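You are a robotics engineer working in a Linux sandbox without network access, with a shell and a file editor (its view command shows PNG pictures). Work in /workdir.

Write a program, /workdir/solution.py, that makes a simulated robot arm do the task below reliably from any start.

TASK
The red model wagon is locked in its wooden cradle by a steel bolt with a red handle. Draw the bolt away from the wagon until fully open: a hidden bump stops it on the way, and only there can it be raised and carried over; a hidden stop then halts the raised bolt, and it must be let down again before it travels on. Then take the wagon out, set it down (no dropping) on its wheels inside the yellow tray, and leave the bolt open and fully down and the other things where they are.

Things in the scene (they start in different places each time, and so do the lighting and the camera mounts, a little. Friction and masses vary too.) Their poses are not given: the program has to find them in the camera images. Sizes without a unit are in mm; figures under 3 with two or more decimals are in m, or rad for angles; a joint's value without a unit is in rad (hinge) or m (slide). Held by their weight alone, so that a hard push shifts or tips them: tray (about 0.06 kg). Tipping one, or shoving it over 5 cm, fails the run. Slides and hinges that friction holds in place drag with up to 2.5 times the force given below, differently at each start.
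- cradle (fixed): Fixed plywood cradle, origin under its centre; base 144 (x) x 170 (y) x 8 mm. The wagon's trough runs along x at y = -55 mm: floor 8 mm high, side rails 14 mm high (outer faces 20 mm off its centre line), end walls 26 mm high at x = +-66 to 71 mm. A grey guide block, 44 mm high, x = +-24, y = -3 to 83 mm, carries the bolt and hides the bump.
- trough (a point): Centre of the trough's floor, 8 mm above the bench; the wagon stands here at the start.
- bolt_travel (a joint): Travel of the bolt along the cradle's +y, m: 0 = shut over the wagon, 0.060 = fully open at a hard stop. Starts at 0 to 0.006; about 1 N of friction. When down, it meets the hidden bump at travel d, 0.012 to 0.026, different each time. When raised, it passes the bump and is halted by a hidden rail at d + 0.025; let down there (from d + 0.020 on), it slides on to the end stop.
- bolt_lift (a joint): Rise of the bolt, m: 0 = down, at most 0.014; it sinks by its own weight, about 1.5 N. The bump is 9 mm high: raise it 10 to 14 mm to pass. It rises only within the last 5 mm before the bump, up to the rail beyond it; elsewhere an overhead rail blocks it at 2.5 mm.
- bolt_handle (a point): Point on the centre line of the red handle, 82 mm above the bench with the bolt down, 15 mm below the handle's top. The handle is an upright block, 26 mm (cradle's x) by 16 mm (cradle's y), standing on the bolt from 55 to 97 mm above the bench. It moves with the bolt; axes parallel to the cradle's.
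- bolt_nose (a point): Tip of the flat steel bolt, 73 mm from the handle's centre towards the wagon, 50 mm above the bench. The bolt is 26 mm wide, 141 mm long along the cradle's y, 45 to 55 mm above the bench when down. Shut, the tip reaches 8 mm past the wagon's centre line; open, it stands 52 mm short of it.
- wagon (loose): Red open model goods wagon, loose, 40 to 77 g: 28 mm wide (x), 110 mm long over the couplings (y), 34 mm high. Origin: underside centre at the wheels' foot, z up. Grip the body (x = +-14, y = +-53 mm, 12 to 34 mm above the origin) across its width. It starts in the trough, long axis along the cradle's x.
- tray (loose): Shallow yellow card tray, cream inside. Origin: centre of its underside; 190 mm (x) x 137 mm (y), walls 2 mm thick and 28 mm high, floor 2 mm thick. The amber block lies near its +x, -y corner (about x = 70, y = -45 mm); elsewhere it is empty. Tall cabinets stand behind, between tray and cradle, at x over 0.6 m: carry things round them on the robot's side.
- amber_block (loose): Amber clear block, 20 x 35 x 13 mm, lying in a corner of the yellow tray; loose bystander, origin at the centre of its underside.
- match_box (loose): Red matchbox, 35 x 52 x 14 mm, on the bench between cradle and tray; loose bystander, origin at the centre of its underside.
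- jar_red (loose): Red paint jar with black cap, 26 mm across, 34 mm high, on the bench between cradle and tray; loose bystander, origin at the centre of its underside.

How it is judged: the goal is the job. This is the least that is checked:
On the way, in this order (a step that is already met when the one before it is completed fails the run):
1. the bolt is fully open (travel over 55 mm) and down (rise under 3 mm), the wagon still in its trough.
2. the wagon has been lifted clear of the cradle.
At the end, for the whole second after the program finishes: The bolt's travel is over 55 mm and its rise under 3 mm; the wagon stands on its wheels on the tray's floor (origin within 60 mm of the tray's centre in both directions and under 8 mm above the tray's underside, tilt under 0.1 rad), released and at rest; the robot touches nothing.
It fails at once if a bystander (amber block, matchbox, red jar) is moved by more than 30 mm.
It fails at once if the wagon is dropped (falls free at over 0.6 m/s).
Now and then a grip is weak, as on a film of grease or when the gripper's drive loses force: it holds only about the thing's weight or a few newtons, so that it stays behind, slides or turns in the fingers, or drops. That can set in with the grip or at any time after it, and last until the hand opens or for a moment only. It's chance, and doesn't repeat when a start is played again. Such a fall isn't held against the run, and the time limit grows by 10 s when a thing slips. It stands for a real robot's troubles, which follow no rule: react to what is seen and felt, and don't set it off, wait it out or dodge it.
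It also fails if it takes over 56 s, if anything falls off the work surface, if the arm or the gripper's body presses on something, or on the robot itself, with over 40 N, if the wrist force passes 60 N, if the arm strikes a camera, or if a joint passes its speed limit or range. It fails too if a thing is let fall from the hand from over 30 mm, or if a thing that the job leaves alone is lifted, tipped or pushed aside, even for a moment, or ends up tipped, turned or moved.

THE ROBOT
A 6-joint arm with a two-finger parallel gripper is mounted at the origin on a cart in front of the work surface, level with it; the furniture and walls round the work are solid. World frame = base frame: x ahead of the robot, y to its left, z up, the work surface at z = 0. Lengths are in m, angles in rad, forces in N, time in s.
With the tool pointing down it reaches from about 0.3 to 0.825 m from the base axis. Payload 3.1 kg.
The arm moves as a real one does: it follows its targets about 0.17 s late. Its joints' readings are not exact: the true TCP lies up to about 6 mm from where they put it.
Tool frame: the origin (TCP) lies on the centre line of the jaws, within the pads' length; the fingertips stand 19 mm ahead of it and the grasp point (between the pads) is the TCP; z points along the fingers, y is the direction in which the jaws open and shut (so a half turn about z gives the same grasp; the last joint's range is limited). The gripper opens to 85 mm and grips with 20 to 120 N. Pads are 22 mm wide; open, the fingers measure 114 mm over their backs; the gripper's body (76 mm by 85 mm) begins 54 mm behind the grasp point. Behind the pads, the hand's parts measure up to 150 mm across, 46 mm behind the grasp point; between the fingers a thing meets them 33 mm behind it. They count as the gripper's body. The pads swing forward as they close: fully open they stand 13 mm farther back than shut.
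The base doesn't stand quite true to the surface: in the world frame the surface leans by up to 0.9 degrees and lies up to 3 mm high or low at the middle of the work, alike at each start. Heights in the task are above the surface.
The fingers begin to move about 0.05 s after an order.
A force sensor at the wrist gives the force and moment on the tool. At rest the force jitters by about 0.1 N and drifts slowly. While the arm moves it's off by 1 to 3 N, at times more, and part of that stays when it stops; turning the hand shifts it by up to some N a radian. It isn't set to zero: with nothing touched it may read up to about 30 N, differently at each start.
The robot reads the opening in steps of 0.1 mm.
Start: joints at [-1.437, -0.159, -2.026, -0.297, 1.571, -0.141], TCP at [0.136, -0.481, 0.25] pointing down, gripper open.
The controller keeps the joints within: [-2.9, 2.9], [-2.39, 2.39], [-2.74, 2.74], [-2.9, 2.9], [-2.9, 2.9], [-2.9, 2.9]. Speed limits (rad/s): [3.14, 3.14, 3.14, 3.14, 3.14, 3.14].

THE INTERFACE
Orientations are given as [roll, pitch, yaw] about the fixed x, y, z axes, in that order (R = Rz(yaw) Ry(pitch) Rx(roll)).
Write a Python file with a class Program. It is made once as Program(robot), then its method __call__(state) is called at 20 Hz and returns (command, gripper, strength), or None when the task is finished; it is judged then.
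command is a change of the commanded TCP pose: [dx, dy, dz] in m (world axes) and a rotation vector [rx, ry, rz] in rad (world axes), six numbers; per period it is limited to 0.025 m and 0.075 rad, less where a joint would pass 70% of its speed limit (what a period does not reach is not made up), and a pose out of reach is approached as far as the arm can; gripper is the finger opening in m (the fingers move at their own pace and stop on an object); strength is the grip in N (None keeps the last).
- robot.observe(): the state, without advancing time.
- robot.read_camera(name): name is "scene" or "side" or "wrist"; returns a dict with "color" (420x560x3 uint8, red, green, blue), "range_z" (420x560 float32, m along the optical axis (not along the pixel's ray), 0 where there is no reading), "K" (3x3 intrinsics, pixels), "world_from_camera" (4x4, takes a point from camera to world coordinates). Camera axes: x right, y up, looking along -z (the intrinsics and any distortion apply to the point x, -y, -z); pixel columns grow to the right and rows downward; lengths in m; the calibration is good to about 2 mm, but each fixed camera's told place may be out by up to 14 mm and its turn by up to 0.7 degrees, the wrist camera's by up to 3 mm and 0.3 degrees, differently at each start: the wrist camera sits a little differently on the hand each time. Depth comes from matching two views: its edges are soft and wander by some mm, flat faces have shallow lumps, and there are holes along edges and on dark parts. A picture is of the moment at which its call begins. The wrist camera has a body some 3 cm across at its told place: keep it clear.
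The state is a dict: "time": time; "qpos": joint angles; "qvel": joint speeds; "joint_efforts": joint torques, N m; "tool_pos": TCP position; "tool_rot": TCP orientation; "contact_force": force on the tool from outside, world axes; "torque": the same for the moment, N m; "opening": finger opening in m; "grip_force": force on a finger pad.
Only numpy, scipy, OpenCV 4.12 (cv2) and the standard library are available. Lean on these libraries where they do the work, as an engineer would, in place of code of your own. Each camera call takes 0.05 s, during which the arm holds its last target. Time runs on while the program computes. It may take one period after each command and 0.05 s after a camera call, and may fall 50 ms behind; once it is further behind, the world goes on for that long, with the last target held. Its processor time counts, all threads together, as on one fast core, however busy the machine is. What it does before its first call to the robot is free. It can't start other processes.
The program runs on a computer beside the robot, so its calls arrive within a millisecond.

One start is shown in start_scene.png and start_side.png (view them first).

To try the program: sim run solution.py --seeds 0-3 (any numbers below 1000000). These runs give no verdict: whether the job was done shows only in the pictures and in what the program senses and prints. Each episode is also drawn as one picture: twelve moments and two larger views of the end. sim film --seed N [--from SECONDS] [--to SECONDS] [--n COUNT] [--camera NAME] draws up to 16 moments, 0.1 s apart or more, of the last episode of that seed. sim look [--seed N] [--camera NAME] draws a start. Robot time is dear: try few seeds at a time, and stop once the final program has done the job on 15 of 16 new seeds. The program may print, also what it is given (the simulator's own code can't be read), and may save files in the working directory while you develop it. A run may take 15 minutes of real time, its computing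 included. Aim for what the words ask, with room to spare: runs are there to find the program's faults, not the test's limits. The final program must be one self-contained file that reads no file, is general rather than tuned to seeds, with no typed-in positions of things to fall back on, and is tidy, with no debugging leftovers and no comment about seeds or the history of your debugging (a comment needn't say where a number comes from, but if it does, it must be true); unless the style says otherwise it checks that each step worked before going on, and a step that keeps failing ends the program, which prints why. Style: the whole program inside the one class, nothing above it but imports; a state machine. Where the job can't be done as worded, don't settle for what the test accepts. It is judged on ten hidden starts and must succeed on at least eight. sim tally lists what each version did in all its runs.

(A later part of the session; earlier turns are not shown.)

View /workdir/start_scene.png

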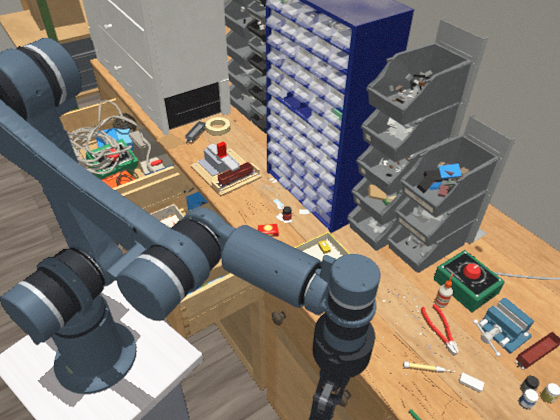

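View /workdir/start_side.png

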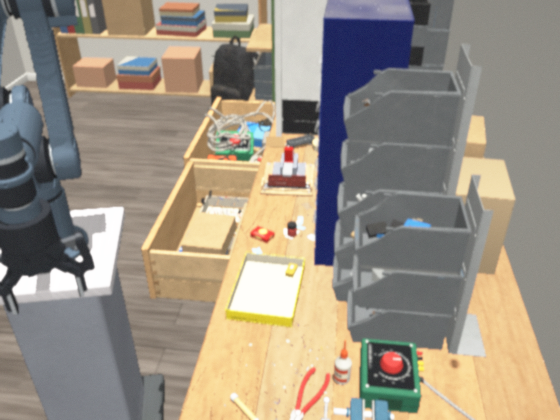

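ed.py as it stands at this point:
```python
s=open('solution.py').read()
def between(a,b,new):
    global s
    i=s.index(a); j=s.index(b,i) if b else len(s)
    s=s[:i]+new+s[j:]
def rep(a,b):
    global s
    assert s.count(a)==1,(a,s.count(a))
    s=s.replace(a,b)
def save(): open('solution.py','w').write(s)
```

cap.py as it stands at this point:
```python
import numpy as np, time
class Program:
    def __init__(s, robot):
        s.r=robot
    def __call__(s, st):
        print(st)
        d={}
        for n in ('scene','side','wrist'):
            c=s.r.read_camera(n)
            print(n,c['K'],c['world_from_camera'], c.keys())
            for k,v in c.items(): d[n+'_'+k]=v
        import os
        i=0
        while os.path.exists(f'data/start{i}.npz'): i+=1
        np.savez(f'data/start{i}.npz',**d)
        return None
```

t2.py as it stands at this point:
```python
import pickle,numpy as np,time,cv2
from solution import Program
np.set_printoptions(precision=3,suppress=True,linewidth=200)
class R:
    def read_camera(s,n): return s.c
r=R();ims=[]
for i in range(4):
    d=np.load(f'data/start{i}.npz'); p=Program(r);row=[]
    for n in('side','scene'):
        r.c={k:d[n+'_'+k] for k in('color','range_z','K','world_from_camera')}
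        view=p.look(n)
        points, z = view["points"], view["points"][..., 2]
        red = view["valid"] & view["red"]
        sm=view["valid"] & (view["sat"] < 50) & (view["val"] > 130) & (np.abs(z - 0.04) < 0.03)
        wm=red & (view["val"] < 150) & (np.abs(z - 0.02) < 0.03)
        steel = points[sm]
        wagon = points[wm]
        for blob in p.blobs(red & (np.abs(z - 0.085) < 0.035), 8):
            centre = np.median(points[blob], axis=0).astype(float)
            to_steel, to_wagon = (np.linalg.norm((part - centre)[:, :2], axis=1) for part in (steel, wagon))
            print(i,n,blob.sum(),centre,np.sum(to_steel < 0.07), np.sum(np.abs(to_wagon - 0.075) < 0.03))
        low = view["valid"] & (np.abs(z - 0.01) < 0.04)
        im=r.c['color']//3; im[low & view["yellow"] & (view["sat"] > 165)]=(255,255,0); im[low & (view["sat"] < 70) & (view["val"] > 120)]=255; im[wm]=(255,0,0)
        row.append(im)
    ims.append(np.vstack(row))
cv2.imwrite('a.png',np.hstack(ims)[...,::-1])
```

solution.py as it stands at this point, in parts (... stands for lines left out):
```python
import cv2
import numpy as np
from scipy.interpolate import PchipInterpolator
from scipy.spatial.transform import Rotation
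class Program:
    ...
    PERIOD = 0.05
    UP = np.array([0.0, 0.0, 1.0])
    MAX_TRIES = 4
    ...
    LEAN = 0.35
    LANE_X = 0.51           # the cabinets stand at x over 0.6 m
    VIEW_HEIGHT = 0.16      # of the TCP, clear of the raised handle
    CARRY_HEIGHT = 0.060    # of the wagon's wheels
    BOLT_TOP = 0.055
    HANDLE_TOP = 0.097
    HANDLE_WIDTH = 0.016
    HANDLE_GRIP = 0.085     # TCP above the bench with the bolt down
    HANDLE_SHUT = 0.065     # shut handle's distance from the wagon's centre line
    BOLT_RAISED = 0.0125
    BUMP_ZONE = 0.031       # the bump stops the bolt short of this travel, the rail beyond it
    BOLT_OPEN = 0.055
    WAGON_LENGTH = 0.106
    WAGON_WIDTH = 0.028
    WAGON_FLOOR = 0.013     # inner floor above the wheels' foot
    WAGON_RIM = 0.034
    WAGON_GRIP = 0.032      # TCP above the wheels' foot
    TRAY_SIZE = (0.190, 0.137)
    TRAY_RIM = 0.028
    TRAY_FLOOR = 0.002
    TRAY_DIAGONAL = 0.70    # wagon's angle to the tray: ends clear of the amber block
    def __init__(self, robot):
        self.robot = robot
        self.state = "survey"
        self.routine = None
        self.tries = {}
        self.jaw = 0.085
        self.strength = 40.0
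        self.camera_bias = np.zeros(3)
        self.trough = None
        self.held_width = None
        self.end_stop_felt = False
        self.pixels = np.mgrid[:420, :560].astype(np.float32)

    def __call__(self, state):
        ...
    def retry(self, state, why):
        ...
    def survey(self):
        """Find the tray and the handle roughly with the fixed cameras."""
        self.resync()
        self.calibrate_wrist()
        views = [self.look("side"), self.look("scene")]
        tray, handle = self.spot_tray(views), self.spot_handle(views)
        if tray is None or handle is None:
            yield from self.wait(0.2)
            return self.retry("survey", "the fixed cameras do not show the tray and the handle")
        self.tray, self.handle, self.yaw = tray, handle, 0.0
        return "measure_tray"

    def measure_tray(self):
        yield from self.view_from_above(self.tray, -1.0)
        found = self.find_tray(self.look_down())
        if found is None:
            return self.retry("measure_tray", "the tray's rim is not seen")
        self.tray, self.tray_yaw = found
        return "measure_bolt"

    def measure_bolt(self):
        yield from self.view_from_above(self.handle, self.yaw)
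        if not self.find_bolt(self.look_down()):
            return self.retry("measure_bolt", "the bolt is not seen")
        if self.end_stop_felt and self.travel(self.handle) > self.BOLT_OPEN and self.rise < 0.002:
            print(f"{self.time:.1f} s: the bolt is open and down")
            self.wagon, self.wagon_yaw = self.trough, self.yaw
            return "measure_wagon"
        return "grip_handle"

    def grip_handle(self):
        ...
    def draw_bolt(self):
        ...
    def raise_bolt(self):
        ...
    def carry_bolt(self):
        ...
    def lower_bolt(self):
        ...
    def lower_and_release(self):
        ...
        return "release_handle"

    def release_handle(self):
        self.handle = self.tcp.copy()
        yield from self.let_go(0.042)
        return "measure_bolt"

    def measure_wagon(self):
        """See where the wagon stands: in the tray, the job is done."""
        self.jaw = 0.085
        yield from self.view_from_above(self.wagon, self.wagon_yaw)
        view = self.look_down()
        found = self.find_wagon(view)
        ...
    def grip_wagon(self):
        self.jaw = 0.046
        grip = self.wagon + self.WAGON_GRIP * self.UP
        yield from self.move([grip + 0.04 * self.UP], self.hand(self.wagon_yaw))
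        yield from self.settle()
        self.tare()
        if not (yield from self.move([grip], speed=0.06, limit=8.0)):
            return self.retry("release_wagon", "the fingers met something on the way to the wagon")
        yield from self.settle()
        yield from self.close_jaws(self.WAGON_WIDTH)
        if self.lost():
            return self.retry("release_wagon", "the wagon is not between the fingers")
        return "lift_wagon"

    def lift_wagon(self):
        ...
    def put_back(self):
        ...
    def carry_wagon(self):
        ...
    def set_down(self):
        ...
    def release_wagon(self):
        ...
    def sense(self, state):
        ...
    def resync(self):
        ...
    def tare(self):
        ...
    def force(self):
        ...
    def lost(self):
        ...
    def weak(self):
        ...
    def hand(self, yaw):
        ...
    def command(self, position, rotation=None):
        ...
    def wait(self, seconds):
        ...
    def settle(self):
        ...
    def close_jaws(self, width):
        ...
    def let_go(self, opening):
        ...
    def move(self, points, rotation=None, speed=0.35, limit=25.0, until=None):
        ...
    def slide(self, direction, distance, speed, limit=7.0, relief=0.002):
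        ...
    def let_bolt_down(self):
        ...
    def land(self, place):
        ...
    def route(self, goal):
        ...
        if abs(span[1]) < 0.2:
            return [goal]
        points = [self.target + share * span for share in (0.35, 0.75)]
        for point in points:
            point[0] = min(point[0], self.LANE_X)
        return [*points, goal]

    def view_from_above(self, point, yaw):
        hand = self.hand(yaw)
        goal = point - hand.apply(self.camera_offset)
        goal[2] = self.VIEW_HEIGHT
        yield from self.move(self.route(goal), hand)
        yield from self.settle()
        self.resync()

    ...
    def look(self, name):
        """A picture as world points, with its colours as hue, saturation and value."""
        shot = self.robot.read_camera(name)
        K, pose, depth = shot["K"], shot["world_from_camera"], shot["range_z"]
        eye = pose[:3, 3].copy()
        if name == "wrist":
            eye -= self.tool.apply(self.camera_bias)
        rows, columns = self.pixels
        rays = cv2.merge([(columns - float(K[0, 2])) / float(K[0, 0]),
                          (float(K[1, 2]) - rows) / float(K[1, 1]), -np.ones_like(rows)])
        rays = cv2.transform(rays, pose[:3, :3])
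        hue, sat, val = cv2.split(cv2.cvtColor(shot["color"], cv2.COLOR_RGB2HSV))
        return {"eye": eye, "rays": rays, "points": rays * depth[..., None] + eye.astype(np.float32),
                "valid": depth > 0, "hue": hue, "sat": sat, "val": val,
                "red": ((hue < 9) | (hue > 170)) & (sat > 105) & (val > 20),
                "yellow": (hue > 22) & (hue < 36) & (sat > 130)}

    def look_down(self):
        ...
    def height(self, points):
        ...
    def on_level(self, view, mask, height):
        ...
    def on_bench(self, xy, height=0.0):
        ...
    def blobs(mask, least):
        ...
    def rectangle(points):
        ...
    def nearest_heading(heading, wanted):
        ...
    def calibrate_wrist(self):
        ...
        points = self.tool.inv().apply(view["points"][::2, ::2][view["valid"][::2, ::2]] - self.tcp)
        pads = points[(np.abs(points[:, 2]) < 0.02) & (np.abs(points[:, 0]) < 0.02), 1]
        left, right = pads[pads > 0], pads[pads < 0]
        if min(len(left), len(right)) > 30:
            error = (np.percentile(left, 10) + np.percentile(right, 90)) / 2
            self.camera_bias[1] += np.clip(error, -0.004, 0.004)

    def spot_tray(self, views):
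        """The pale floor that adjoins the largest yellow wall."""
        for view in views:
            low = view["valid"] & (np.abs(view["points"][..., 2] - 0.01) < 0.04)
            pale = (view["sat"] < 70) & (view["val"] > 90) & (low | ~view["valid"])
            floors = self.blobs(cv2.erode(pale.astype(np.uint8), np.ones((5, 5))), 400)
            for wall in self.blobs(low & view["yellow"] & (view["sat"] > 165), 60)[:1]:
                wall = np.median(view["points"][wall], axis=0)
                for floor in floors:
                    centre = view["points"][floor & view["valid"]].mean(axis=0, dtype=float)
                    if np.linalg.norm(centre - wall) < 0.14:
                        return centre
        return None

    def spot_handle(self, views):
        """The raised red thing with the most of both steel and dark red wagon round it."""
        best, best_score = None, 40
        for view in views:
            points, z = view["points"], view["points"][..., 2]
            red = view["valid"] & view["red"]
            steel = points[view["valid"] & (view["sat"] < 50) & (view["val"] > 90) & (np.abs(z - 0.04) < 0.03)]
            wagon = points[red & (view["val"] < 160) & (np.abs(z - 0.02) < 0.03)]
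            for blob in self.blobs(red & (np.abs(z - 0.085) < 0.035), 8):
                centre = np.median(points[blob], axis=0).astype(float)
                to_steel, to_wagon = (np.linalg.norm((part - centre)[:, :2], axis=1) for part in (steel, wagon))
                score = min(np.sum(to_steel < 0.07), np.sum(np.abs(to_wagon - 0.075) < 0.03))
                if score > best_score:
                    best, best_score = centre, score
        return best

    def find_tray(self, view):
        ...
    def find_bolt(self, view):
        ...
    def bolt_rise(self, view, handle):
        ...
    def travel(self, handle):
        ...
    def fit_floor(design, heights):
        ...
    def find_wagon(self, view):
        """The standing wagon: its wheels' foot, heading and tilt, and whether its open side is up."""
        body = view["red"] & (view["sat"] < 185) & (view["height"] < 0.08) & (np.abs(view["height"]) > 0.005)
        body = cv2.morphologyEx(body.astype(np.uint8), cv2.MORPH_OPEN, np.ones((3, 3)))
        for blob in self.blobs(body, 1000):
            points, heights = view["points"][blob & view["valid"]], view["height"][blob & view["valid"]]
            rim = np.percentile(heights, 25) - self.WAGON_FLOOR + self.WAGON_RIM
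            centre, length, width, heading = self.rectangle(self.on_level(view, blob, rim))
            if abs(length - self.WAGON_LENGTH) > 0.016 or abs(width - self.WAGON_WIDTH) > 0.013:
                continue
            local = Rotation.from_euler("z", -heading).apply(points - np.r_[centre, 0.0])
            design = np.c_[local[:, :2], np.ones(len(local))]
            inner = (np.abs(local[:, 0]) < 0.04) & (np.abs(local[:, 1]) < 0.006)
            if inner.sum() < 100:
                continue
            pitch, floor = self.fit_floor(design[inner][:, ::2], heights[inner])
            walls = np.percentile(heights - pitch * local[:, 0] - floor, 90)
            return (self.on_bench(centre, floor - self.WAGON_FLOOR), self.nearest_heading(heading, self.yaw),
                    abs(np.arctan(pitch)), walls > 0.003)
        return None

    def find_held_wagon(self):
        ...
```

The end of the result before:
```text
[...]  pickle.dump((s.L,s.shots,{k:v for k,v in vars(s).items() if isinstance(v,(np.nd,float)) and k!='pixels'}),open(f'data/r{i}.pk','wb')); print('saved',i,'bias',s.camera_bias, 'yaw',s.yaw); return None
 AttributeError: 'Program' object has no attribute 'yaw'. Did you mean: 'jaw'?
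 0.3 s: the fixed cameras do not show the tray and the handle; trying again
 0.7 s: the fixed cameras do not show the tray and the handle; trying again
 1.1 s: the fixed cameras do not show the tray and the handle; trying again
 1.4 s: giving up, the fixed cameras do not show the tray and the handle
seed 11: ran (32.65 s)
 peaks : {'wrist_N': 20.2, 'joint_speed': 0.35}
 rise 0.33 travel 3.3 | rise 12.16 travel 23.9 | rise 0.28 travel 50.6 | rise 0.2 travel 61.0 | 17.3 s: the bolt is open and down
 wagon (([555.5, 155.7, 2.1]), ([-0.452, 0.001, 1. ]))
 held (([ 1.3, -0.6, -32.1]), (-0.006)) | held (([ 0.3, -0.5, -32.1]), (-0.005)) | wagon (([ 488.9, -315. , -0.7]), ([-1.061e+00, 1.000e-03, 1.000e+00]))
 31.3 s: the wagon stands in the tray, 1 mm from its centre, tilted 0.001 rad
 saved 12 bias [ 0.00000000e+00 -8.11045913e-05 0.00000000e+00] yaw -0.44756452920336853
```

```bash
cd /workdir; rm -f data/r9.pk data/r10.pk; sed -i "s/, 'yaw',s.yaw)/)/" wrap.txt; sim run cap.py --seeds 9-10 >/dev/null; sed -i 's/for i in range(4)/for i in (4,5)/' t2.py; python3 t2.py; python3 - <<'E'
import numpy as np,cv2
from solution import Program
class R:
    def read_camera(s,n): return s.c
r=R();ims=[]
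for i in (4,5):
    d=np.load(f'data/start{i}.npz'); p=Program(r)
    for n in('side','scene'):
        r.c={k:d[n+'_'+k] for k in('color','range_z','K','world_from_camera')}
        v=p.look(n);print(i,n,p.spot_tray([v]),p.spot_handle([v]))
    ims.append(np.vstack([d['side_color'],d['scene_color']]))
cv2.imwrite('a.png',np.hstack([np.hstack(ims)[...,::-1],cv2.imread('a.png')]))
E
```

View /workdir/a.png

```text
4 side 450 [ 0.674 -0.492  0.064] 208 0
4 side 107 [0.619 0.213 0.075] 421 3
4 side 13 [ 0.598 -0.461  0.065] 226 0
4 scene 232 [ 0.673 -0.498  0.076] 70 18
4 scene 135 [0.627 0.196 0.085] 432 339
4 scene 27 [ 0.607 -0.473  0.072] 101 27
4 scene 15 [0.606 0.128 0.052] 204 87
5 side 231 [ 0.669 -0.496  0.055] 159 0
5 side 76 [0.602 0.211 0.063] 350 289
5 side 8 [ 0.595 -0.469  0.053] 193 59
5 scene 235 [ 0.665 -0.496  0.071] 46 84
5 scene 107 [0.603 0.202 0.081] 377 310
5 scene 26 [ 0.595 -0.473  0.069] 117 58
4 side None [0.61872321 0.21328115 0.07452947]
4 scene None [0.6272338  0.19612128 0.08482003]
5 side None [0.60163611 0.21115893 0.06308541]
5 scene None [0.60294312 0.2024833  0.08083254]
```

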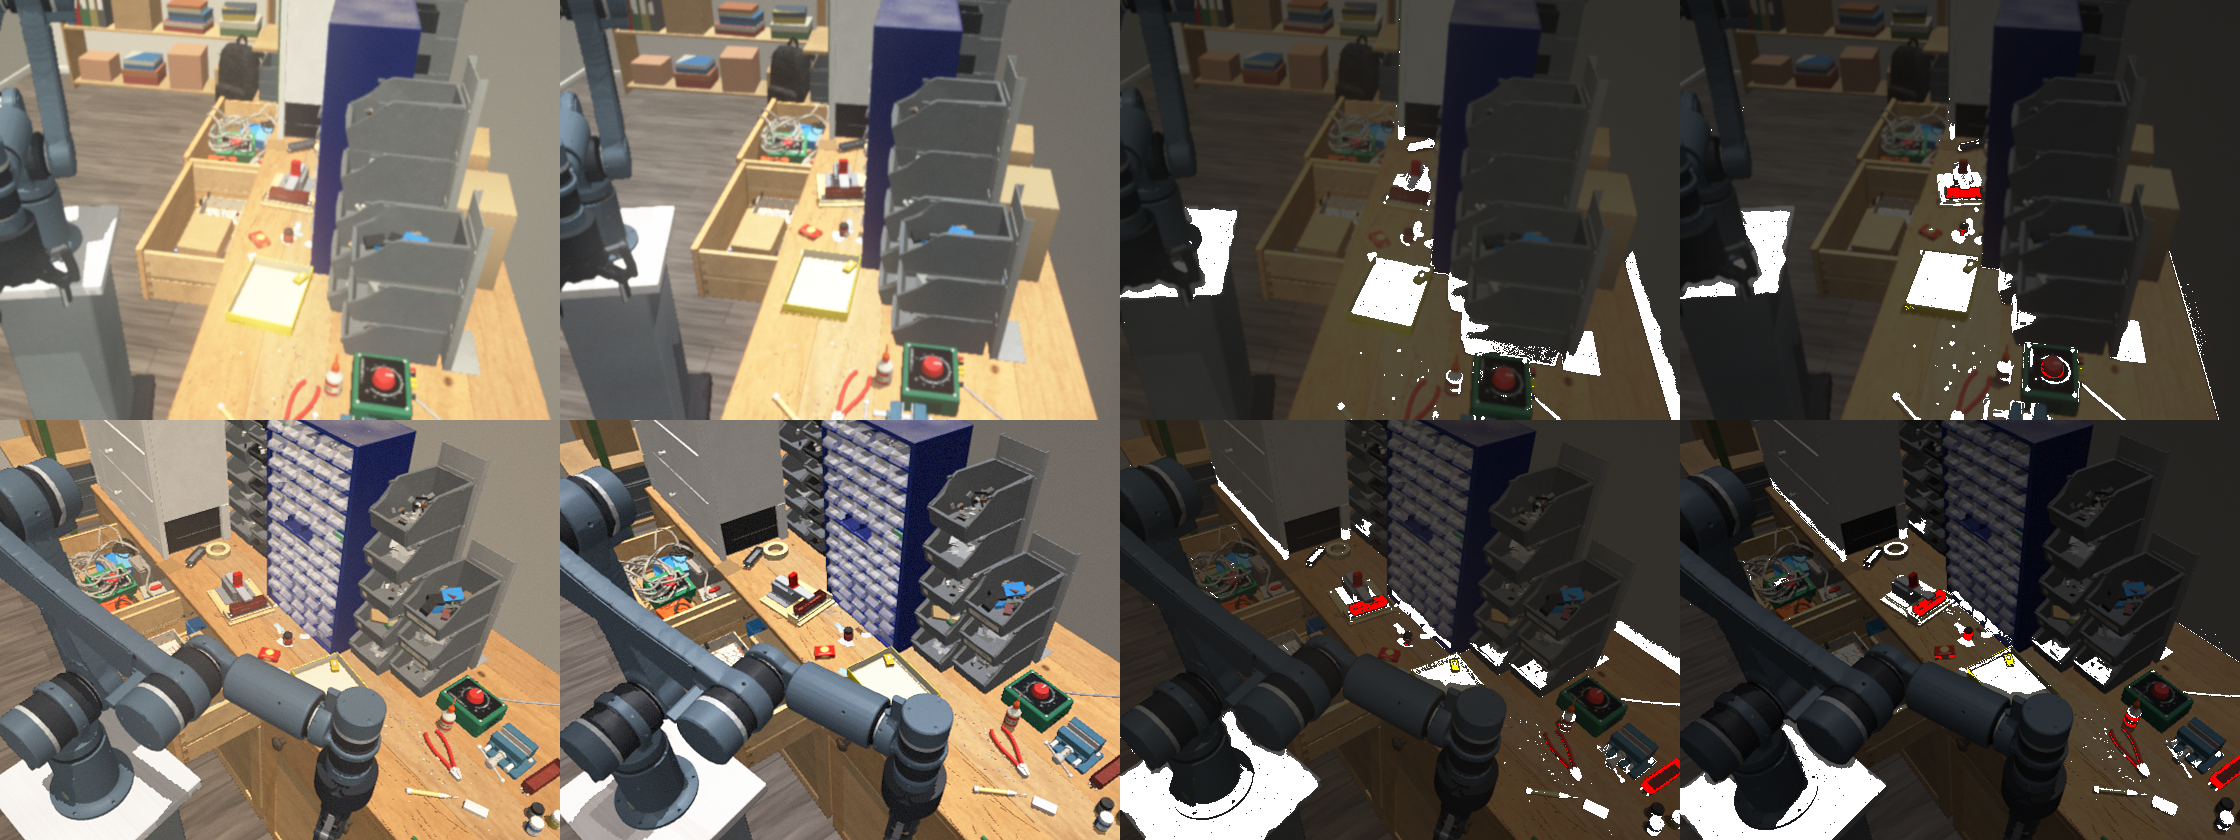

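```bash
cd /workdir; python3 - <<'E'
from ed import *
between('    def spot_tray','    def spot_handle','''    def spot_tray(self, views):
        """The pale patch at bench level with the most yellow round it, the tray's size at most."""
        best, best_score = None, 20
        for view in views:
            low = np.abs(view["points"][..., 2] - 0.01) < 0.04
            pale = (view["sat"] < 70) & (view["val"] > 90) & (low | ~view["valid"])
            for floor in self.blobs(cv2.erode(pale.astype(np.uint8), np.ones((5, 5))), 300):
                points = view["points"][floor & view["valid"]]
                if len(points) < 200 or self.rectangle(points)[1] > 1.4 * self.TRAY_SIZE[0]:
                    continue
                border = cv2.dilate(floor.astype(np.uint8), np.ones((21, 21))) > 0
                score = np.sum(border & low & view["yellow"])
                if score > best_score:
                    best, best_score = points.mean(axis=0, dtype=float), score
        return best

''')
rep('(hue > 22) & (hue < 36) & (sat > 130)','(hue > 22) & (hue < 38) & (sat > 90)')
rep('(sat > 105) & (val > 20)','(sat > 80) & (val > 20)')
save()
E
cat > t5.py <<'E'
import pickle,numpy as np,cv2,sys,glob,time
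from solution import Program
np.set_printoptions(precision=3,suppress=True,linewidth=200)
class R:
    def read_camera(s,n): return s.c
r=R();p=Program(r);ims=[]
def both(cs):
    vs=[]
    for n,c in cs: r.c=c;vs.append(p.look(n))
    print('  tray',[p.spot_tray(v) for v in (vs,vs[:1],vs[1:])],'handle',[p.spot_handle(v) for v in (vs[:1],vs[1:])])
for i in (4,5):
    d=np.load(f'data/start{i}.npz'); both([(n,{k:d[n+'_'+k] for k in('color','range_z','K','world_from_camera')}) for n in('side','scene')])
for f in sorted(glob.glob('data/r*.pk')):
  L,shots,V=pickle.load(open(f,'rb'));p=Program(r);p.camera_bias=V['camera_bias'];print(f,V['tray'])
  both([(n,c) for s,n,st,c in shots if n!='wrist'][:2])
  def g(name,k=0):
    s,n,st,c=[x for x in shots if x[0]==name][k];p.sense(st);r.c=c;v=p.look_down();v['c']=c['color'];return v
  v=g('measure_tray');t=p.find_tray(v);m=v['yellow']&(v['height']>.009)&(v['height']<.036)
  a=v['c']
  v=g('measure_bolt');ok=p.find_bolt(v);b=v['c']
  hb=v['hue'][abs(v['height'])<.002]
  bs=v['sat'][abs(v['height']-.055)<.002]
  v=g('measure_wagon');w=p.find_wagon(v);k=v['red']&(np.linalg.norm(v['points'][...,:2]-w[0][:2],axis=-1)<.05)&(v['height']>.018)
  print('  ',t[0],m.sum(),ok,p.travel(p.handle).round(4),w[0],w[3],'wagon sat',np.percentile(v['sat'][k],[2,50,98]),'hue',np.percentile((v['hue'][k].astype(int)+90)%180-90,[2,50,98]),'bench hue',np.percentile(hb,[2,50]),'bolt sat',np.percentile(bs,[50,80]))
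  ims.append(cv2.resize(np.vstack([a,b]),None,fx=.5,fy=.5))
ims=ims[-12:]
while len(ims)%6: ims.append(ims[0]*0)
cv2.imwrite('a.png',np.vstack([np.hstack(ims[i:i+6]) for i in range(0,len(ims),6)])[...,::-1])
E
python3 t5.py
```

View /workdir/a.png

```text
  tray [array([ 0.511, -0.197,  0.007]), array([ 0.511, -0.197,  0.007]), array([ 0.55 , -0.183,  0.017])] handle [array([0.619, 0.213, 0.074]), array([0.627, 0.196, 0.084])]
  tray [array([ 0.505, -0.183, -0.004]), array([ 0.505, -0.183, -0.004]), array([ 0.534, -0.18 ,  0.013])] handle [array([0.602, 0.21 , 0.062]), array([0.603, 0.203, 0.081])]
data/r0.pk [ 0.482 -0.243 -0.001]
  tray [array([ 0.478, -0.219, -0.006]), array([ 0.478, -0.219, -0.006]), array([ 0.522, -0.186,  0.014])] handle [array([0.605, 0.208, 0.061]), array([0.608, 0.2  , 0.072])]
   [ 0.482 -0.243 -0.001] 2134 True 0.0044 [0.578 0.134 0.004] True wagon sat [123.28 144.   161.  ] hue [0. 3. 6.] bench hue [14. 15.] bolt sat [5. 7.]
data/r1.pk [ 0.514 -0.216 -0.002]
  tray [array([ 0.508, -0.2  , -0.001]), array([ 0.508, -0.2  , -0.001]), array([ 0.517, -0.203,  0.008])] handle [array([0.613, 0.218, 0.064]), array([0.604, 0.222, 0.074])]
   [ 0.514 -0.216 -0.002] 2369 True 0.0025 [0.597 0.155 0.002] True wagon sat [119. 146. 155.] hue [3. 4. 8.] bench hue [14. 15.] bolt sat [11. 13.]
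data/r11.pk [ 0.489 -0.234 -0.001]
  tray [array([ 0.49 , -0.244,  0.003]), array([ 0.49 , -0.244,  0.003]), array([ 0.542, -0.199,  0.001])] handle [array([0.589, 0.255, 0.065]), array([0.605, 0.263, 0.066])]
   [ 0.488 -0.235 -0.001] 2324 True 0.0015 [0.585 0.199 0.003] True wagon sat [131. 159. 171.] hue [2. 4. 5.] bench hue [13. 14.] bolt sat [14. 16.]
data/r12.pk [ 0.49  -0.315 -0.002]
  tray [array([ 0.495, -0.306,  0.019]), array([ 0.495, -0.306,  0.019]), None] handle [array([0.582, 0.22 , 0.079]), array([0.575, 0.221, 0.06 ])]
   [ 0.49  -0.315 -0.002] 1682 True 0.0033 [0.556 0.155 0.002] True wagon sat [129. 149. 161.] hue [1. 3. 5.] bench hue [13. 14.] bolt sat [6. 7.]
data/r2.pk [ 0.505 -0.244 -0.001]
  tray [array([ 0.515, -0.224, -0.007]), array([ 0.515, -0.224, -0.007]), array([ 0.541, -0.198, -0.005])] handle [array([0.588, 0.204, 0.06 ]), array([0.584, 0.203, 0.062])]
   [ 0.505 -0.244 -0.001] 2038 True 0.0028 [0.57  0.125 0.004] True wagon sat [127. 147. 157.] hue [2. 3. 6.] bench hue [14. 15.] bolt sat [10. 12.]
data/r3.pk [ 0.507 -0.281 -0.004]
  tray [array([ 0.518, -0.257,  0.005]), array([ 0.518, -0.257,  0.005]), array([ 0.559, -0.293,  0.004])] handle [array([0.603, 0.21 , 0.069]), array([0.584, 0.216, 0.068])]
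   [ 0.507 -0.281 -0.004] 2166 True 0.0029 [0.562 0.136 0.001] True wagon sat [126. 150. 166.] hue [1. 3. 5.] bench hue [14. 15.] bolt sat [7. 9.]
data/r4.pk [ 0.513 -0.295 -0.   ]
  tray [array([ 0.518, -0.282, -0.008]), array([ 0.518, -0.282, -0.008]), array([ 0.547, -0.263,  0.001])] handle [array([0.607, 0.268, 0.06 ]), array([0.597, 0.269, 0.069])]
   [ 0.512 -0.295 -0.   ] 1550 True 0.0032 [0.595 0.195 0.003] True wagon sat [132. 149. 157.] hue [3. 5. 8.] bench hue [13. 14.] bolt sat [17. 20.]
data/r5.pk [ 0.514 -0.216 -0.003]
  tray [array([ 0.508, -0.2  , -0.001]), array([ 0.508, -0.2  , -0.001]), array([ 0.517, -0.203,  0.008])] handle [array([0.613, 0.218, 0.064]), array([0.604, 0.222, 0.074])]
   [ 0.514 -0.216 -0.002] 2369 True 0.0025 [0.596 0.155 0.002] True wagon sat [123. 146. 154.] hue [3. 4. 8.] bench hue [14. 15.] bolt sat [11. 13.]
data/r6.pk [ 0.514 -0.274 -0.002]
  tray [array([ 0.508, -0.25 ,  0.005]), array([ 0.508, -0.25 ,  0.005]), array([ 0.541, -0.218,  0.   ])] handle [array([0.573, 0.221, 0.069]), array([0.576, 0.221, 0.06 ])]
   [ 0.515 -0.274 -0.002] 2457 True 0.0017 [0.558 0.153 0.002] True wagon sat [138. 155. 167.] hue [2. 4. 5.] bench hue [14. 15.] bolt sat [ 8. 13.]
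data/r7.pk [ 0.521 -0.233 -0.001]
  tray [array([ 0.531, -0.202,  0.004]), array([ 0.531, -0.202,  0.004]), array([ 0.547, -0.208,  0.01 ])] handle [array([0.617, 0.214, 0.067]), array([0.597, 0.216, 0.077])]
   [ 0.52  -0.233 -0.002] 2433 True 0.0008 [0.584 0.137 0.004] True wagon sat [131.   152.   175.24] hue [2. 3. 6.] bench hue [14. 15.] bolt sat [ 7. 10.]
data/r8.pk [ 0.499 -0.272  0.   ]
  tray [array([ 0.492, -0.253,  0.008]), array([ 0.492, -0.253,  0.008]), None] handle [array([0.596, 0.263, 0.071]), array([0.605, 0.265, 0.064])]
   [ 0.499 -0.272  0.   ] 2061 True 0.0014 [0.584 0.194 0.005] True wagon sat [133. 153. 174.] hue [1. 3. 5.] bench hue [13. 15.] bolt sat [7. 8.]
```

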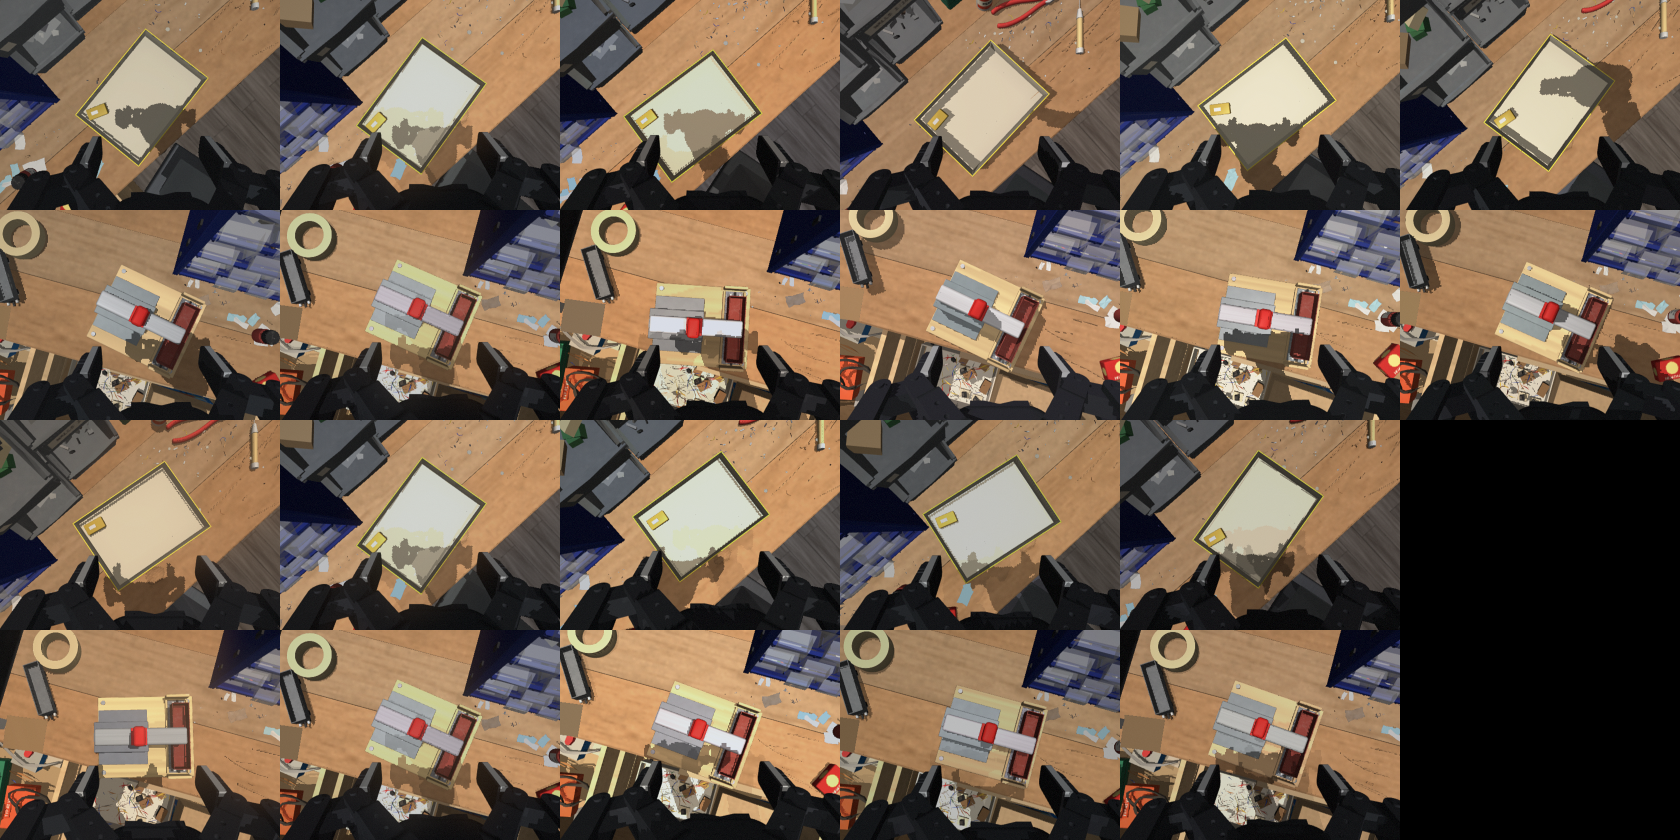

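```bash
cd /workdir; python3 - <<'E'
from ed import *
rep('(hue < 9)','(hue < 11)')
rep('view["sat"] < 185','view["sat"] < 195')
rep('self.view_from_above(self.tray, -1.0)','self.view_from_above(self.tray, -1.0, self.VIEW_HEIGHT + 0.04)')
rep('def view_from_above(self, point, yaw):','def view_from_above(self, point, yaw, height=VIEW_HEIGHT):')
rep('goal[2] = self.VIEW_HEIGHT','goal[2] = height')
save()
E
cat > inj.txt <<'E'
    i1=i2=False
    def carry_bolt(s):
        if s.i1: return (yield from super().carry_bolt())
        s.i1=True; g=super().carry_bolt(); n=0
        while True:
            n+=1
            if n==18: s.jaw=0.03
            try: yield next(g)
            except StopIteration as e: return e.value
    def carry_wagon(s):
        if s.i2: return (yield from super().carry_wagon())
        s.i2=True
        y=0.06 if s.yaw>-0.25 else s.tray[1]+0.085
        yield from s.move([np.r_[0.53 if y>0 else s.tray[0],y,s.target[2]]],s.hand(-0.35 if y>0 else -0.9),speed=.25)
        yield from s.settle(); s.tare()
        yield from s.slide(-s.UP,0.05,0.04,limit=2.,relief=0.002)
        s.wagon,s.wagon_yaw=s.tcp+[0,-0.035,0],s.tool.as_euler('xyz')[2]
        return 'release_wagon'
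E
cat solution.py wrap.txt inj.txt > dev.py; sim run dev.py --seeds 9-10
```

```text
seed 9: ran (45.95 s)
  peaks (forces smoothed over 0.04 s; joint_speed as a share of its limit): {'wrist_N': 15.54, 'joint_speed': 0.29}
  printed:
    0.00 measure_tray tcp [ 133.9 -478.   242.6] F [0. 0. 0.] op 85.4 gf 0 
    2.60 measure_bolt tcp [ 478.2 -164.   207.4] F [0. 0. 0.] op 85.0 gf 0 
       rise 0.42 travel 0.6
    4.70 grip_handle tcp [568.  198.7 160.9] F [0. 0. 0.] op 85.0 gf 0 trav 1.3
    7.35 draw_bolt tcp [614.8 194.1  80.1] F [ 3.6  1.3 -1.2] op 15.4 gf 45 trav 0.9
    9.60 raise_bolt tcp [617.5 219.   79.8] F [-5.6 -3.8  4.8] op 15.4 gf 46 trav 25.9
       rise 11.94 travel 22.7
    10.50 carry_bolt tcp [616.6 216.   91.3] F [ 2.8  0.9 -1.8] op 15.4 gf 45 trav 22.7
    11.5 s: the raised bolt did not reach the rail; trying again
    11.50 release_handle tcp [617.2 230.1  91.6] F [-0.8  2.9  0. ] op 21.3 gf 0 trav 36.8
    12.40 measure_bolt tcp [618.1 231.1 128. ] F [0.2 0.7 0.3] op 42.0 gf 0 trav 37.4
       rise 9.42 travel 33.8
    13.20 grip_handle tcp [584.4 219.4 159.9] F [0. 0. 0.] op 42.0 gf 0 trav 23.1
    15.80 raise_bolt tcp [616.6 226.3  88.6] F [-1.3 -0.2  1.1] op 15.4 gf 45 trav 33.0
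       rise 9.88 travel 32.5
    16.30 carry_bolt tcp [616.5 225.8  89. ] F [ 2.2  0.6 -1.8] op 15.4 gf 44 trav 32.5
    18.05 lower_bolt tcp [618.5 244.4  89.1] F [-7.6 -4.2 -0.1] op 15.4 gf 45 trav 51.2
       rise 0.46 travel 50.9
    19.05 draw_bolt tcp [617.5 244.   79.5] F [-0.5  0.7  2.1] op 15.4 gf 44 trav 50.9
    20.90 release_handle tcp [618.4 254.4  79.2] F [-2.1 -0.4 10.7] op 15.4 gf 46 trav 61.2
    21.80 measure_bolt tcp [617.5 252.7 119.6] F [0.2 0.6 1.7] op 42.0 gf 0 trav 59.0
       rise 0.41 travel 60.3
    22.6 s: the bolt is open and down
    22.60 measure_wagon tcp [585.2 242.6 159.6] F [0. 0. 0.] op 42.0 gf 0 
       wagon (array([609.1, 127.7,   3.8]), array([-0.072,  0.003,  1.   ]))
    23.75 grip_wagon tcp [574.8 118.8 159.9] F [0. 0. 0.] op 84.9 gf 0 
    26.50 lift_wagon tcp [609.3 127.9  36.2] F [0.5 0.2 0.7] op 26.8 gf 43 
       held (array([  1.4,  -0.1, -32. ]), np.float64(-0.005))
    27.75 carry_wagon tcp [609.1 127.9  87.2] F [ 0.3  0.  -0.3] op 26.8 gf 43 
    30.45 release_wagon tcp [530.   60.1  37.7] F [0.3 0.1 0.6] op 26.8 gf 43 
    31.35 measure_wagon tcp [532.9  60.2  77.1] F [-0.5  0.4  0.7] op 46.0 gf 0 
       wagon (array([527.5,  56.3,  -3.5]), array([-0.348,  0.001,  1.   ]))
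    32.4 s: the wagon is not right under the camera; trying again
       wagon (array([527.4,  56.3,  -3.3]), array([-0.346,  0.002,  1.   ]))
    33.25 grip_wagon tcp [491.1  57.3 159.2] F [0. 0. 0.] op 84.9 gf 0 
    36.00 lift_wagon tcp [528.4  55.2  29.8] F [-0.   0.1  0.6] op 26.8 gf 43 
       held (array([ -0.9,   0.3, -32.9]), np.float64(-0.003))
    37.40 carry_wagon tcp [528.2  55.3  88.8] F [0. 0. 0.] op 26.8 gf 43 
       held (array([ -0.3,   0.9, -32.8]), np.float64(-0.002))
    40.10 set_down tcp [ 515.1 -216.1   92.1] F [0. 0. 0.] op 26.8 gf 43 trav -415.4
    42.70 release_wagon tcp [ 515.9 -217.5   33.9] F [ 0.3 -0.5  1.6] op 26.8 gf 43 
    43.60 measure_wagon tcp [ 516.1 -217.6   74.1] F [-0.5  1.   0.2] op 46.0 gf 0 
       wagon (array([ 513.6, -217.4,    0.7]), array([-1.182,  0.008,  1.   ]))
    44.6 s: the wagon stands in the tray, 2 mm from its centre, tilted 0.008 rad
    44.60 done tcp [ 491.4 -190.7  160.4] F [0. 0. 0.] op 84.9 gf 0 trav -392.6
    saved 9 bias [0.         0.00040407 0.        ]
seed 10: ran (50.3 s)
  peaks (forces smoothed over 0.04 s; joint_speed as a share of its limit): {'wrist_N': 20.47, 'joint_speed': 0.55}
  printed:
    0.00 measure_tray tcp [ 133.9 -478.   242.5] F [0. 0. 0.] op 85.4 gf 0 
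    2.55 measure_bolt tcp [ 484.6 -177.6  207.4] F [0. 0. 0.] op 85.0 gf 0 
       rise -0.03 travel 2.2
    4.75 grip_handle tcp [591.7 183.6 160.4] F [0. 0. 0.] op 85.0 gf 0 trav -14.5
    7.60 draw_bolt tcp [622.3 187.   79.4] F [-1.4 -0.1  2.4] op 15.4 gf 45 trav 0.8
    9.10 raise_bolt tcp [627.4 198.9  79.2] F [-4.8 -2.2 10.4] op 15.4 gf 46 trav 13.7
       rise 11.98 travel 10.6
    10.00 carry_bolt tcp [625.9 196.2  91.5] F [ 2.1  0.5 -1.5] op 15.4 gf 44 trav 10.6
    11.0 s: the raised bolt did not reach the rail; trying again
    11.00 release_handle tcp [630.6 209.2  91.9] F [-0.7  3.8 -1.4] op 21.4 gf 0 trav 24.4
    11.90 measure_bolt tcp [631.8 210.1 128.8] F [-0.1 -0.3 -0. ] op 42.0 gf 0 trav 25.3
       rise 8.87 travel 22.2
    12.70 grip_handle tcp [596.8 208.4 160.3] F [0. 0. 0.] op 42.0 gf 0 trav 10.4
    15.30 raise_bolt tcp [628.7 207.1  87.8] F [-1.1  0.1  0.7] op 15.4 gf 45 trav 21.7
       rise 9.68 travel 21.0
    15.8 s: the bolt did not rise; trying again
    15.80 lower_and_release tcp [628.3 206.4  88.6] F [ 2.2 -0.1 -1.7] op 15.4 gf 44 trav 21.0
    16.70 release_handle tcp [628.7 208.8  87.8] F [2.8 1.2 5.6] op 15.4 gf 45 trav 23.4
    17.60 measure_bolt tcp [626.7 206.  123.9] F [-0.2 -1.1 -0.8] op 42.0 gf 0 trav 19.6
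       rise 8.87 travel 23.5
    18.45 grip_handle tcp [593.5 209.1 159.9] F [0. 0. 0.] op 42.0 gf 0 trav 9.9
    21.05 raise_bolt tcp [628.7 209.1  88. ] F [-1.3  0.   1.3] op 15.4 gf 45 trav 23.6
       rise 9.83 travel 23.0
    21.55 carry_bolt tcp [628.4 208.6  88.9] F [ 2.5 -0.2 -1.9] op 15.4 gf 44 trav 23.0
    23.10 lower_bolt tcp [634.6 223.4  89.7] F [-4.  -6.8 -0.6] op 15.4 gf 45 trav 39.0
       rise 0.78 travel 38.2
    24.10 draw_bolt tcp [633.8 222.7  79.7] F [ 2.8  0.2 -1.1] op 15.4 gf 44 trav 38.2
    26.35 release_handle tcp [642.6 243.4  78.5] F [-7.2 -8.5  8.7] op 15.4 gf 46 trav 60.7
    27.25 measure_bolt tcp [641.3 239.5 117.6] F [ 0.2  0.7 -0.5] op 42.0 gf 0 trav 56.2
       rise -0.1 travel 59.0
    28.1 s: the bolt is open and down
    28.10 measure_wagon tcp [606.8 245.7 160. ] F [0. 0. 0.] op 42.0 gf 0 
       wagon (array([596.1, 126.2,   3.6]), array([-0.381,  0.001,  1.   ]))
    29.25 grip_wagon tcp [560.9 125.7 159.9] F [0. 0. 0.] op 84.9 gf 0 
    32.00 lift_wagon tcp [596.1 126.2  35.9] F [ 0.6 -0.1  0.8] op 26.8 gf 43 
       held (array([  0.4,  -0.1, -32.9]), np.float64(-0.003))
    33.25 carry_wagon tcp [596.  126.2  87.2] F [-0.1 -0.3 -0.6] op 26.8 gf 43 
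    36.80 release_wagon tcp [ 512.  -147.9   59.6] F [ 0.3 -0.2 -0.1] op 26.8 gf 43 
    37.70 measure_wagon tcp [ 511.7 -147.8   99. ] F [1.  0.4 0.6] op 46.0 gf 0 
       wagon (array([ 514.5, -155.9,   10.5]), array([-0.932,  0.346,  1.   ]))
    38.60 grip_wagon tcp [ 481.9 -164.3  159.7] F [0. 0. 0.] op 84.9 gf 0 
    41.30 lift_wagon tcp [ 517.8 -153.9   46.5] F [ 0.8  0.4 10.3] op 27.1 gf 46 
       held (array([ -2. ,   2.7, -32.5]), np.float64(-0.402))
    42.45 carry_wagon tcp [ 514.4 -156.4   90. ] F [0. 0. 0.] op 27.1 gf 42 
       held (array([ -0.9,   2.8, -32.6]), np.float64(-0.405))
    43.55 set_down tcp [ 510.4 -232.8   91.1] F [-0.1  0.6  0.2] op 27.1 gf 42 trav -430.8
    46.90 release_wagon tcp [ 508.8 -224.6   32.5] F [-0.3  0.7  4.1] op 27.1 gf 42 
    47.80 measure_wagon tcp [ 509.  -224.4   72.5] F [-0.5 -0.3  0.8] op 46.0 gf 0 
       wagon (array([ 5.110e+02, -2.293e+02,  5.000e-01]), array([-1.24 ,  0.005,  1.   ]))
    49.0 s: the wagon stands in the tray, 6 mm from its centre, tilted 0.005 rad
    48.95 done tcp [ 488.7 -203.4  159.1] F [0. 0. 0.] op 84.9 gf 0 trav -412.1
    saved 10 bias [ 0.        -0.0026702  0.       ]
seed 9 drawn, picture: /workdir/pics/film_23_9.png
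seed 10 drawn, picture: /workdir/pics/film_23_10.png
2 run
```

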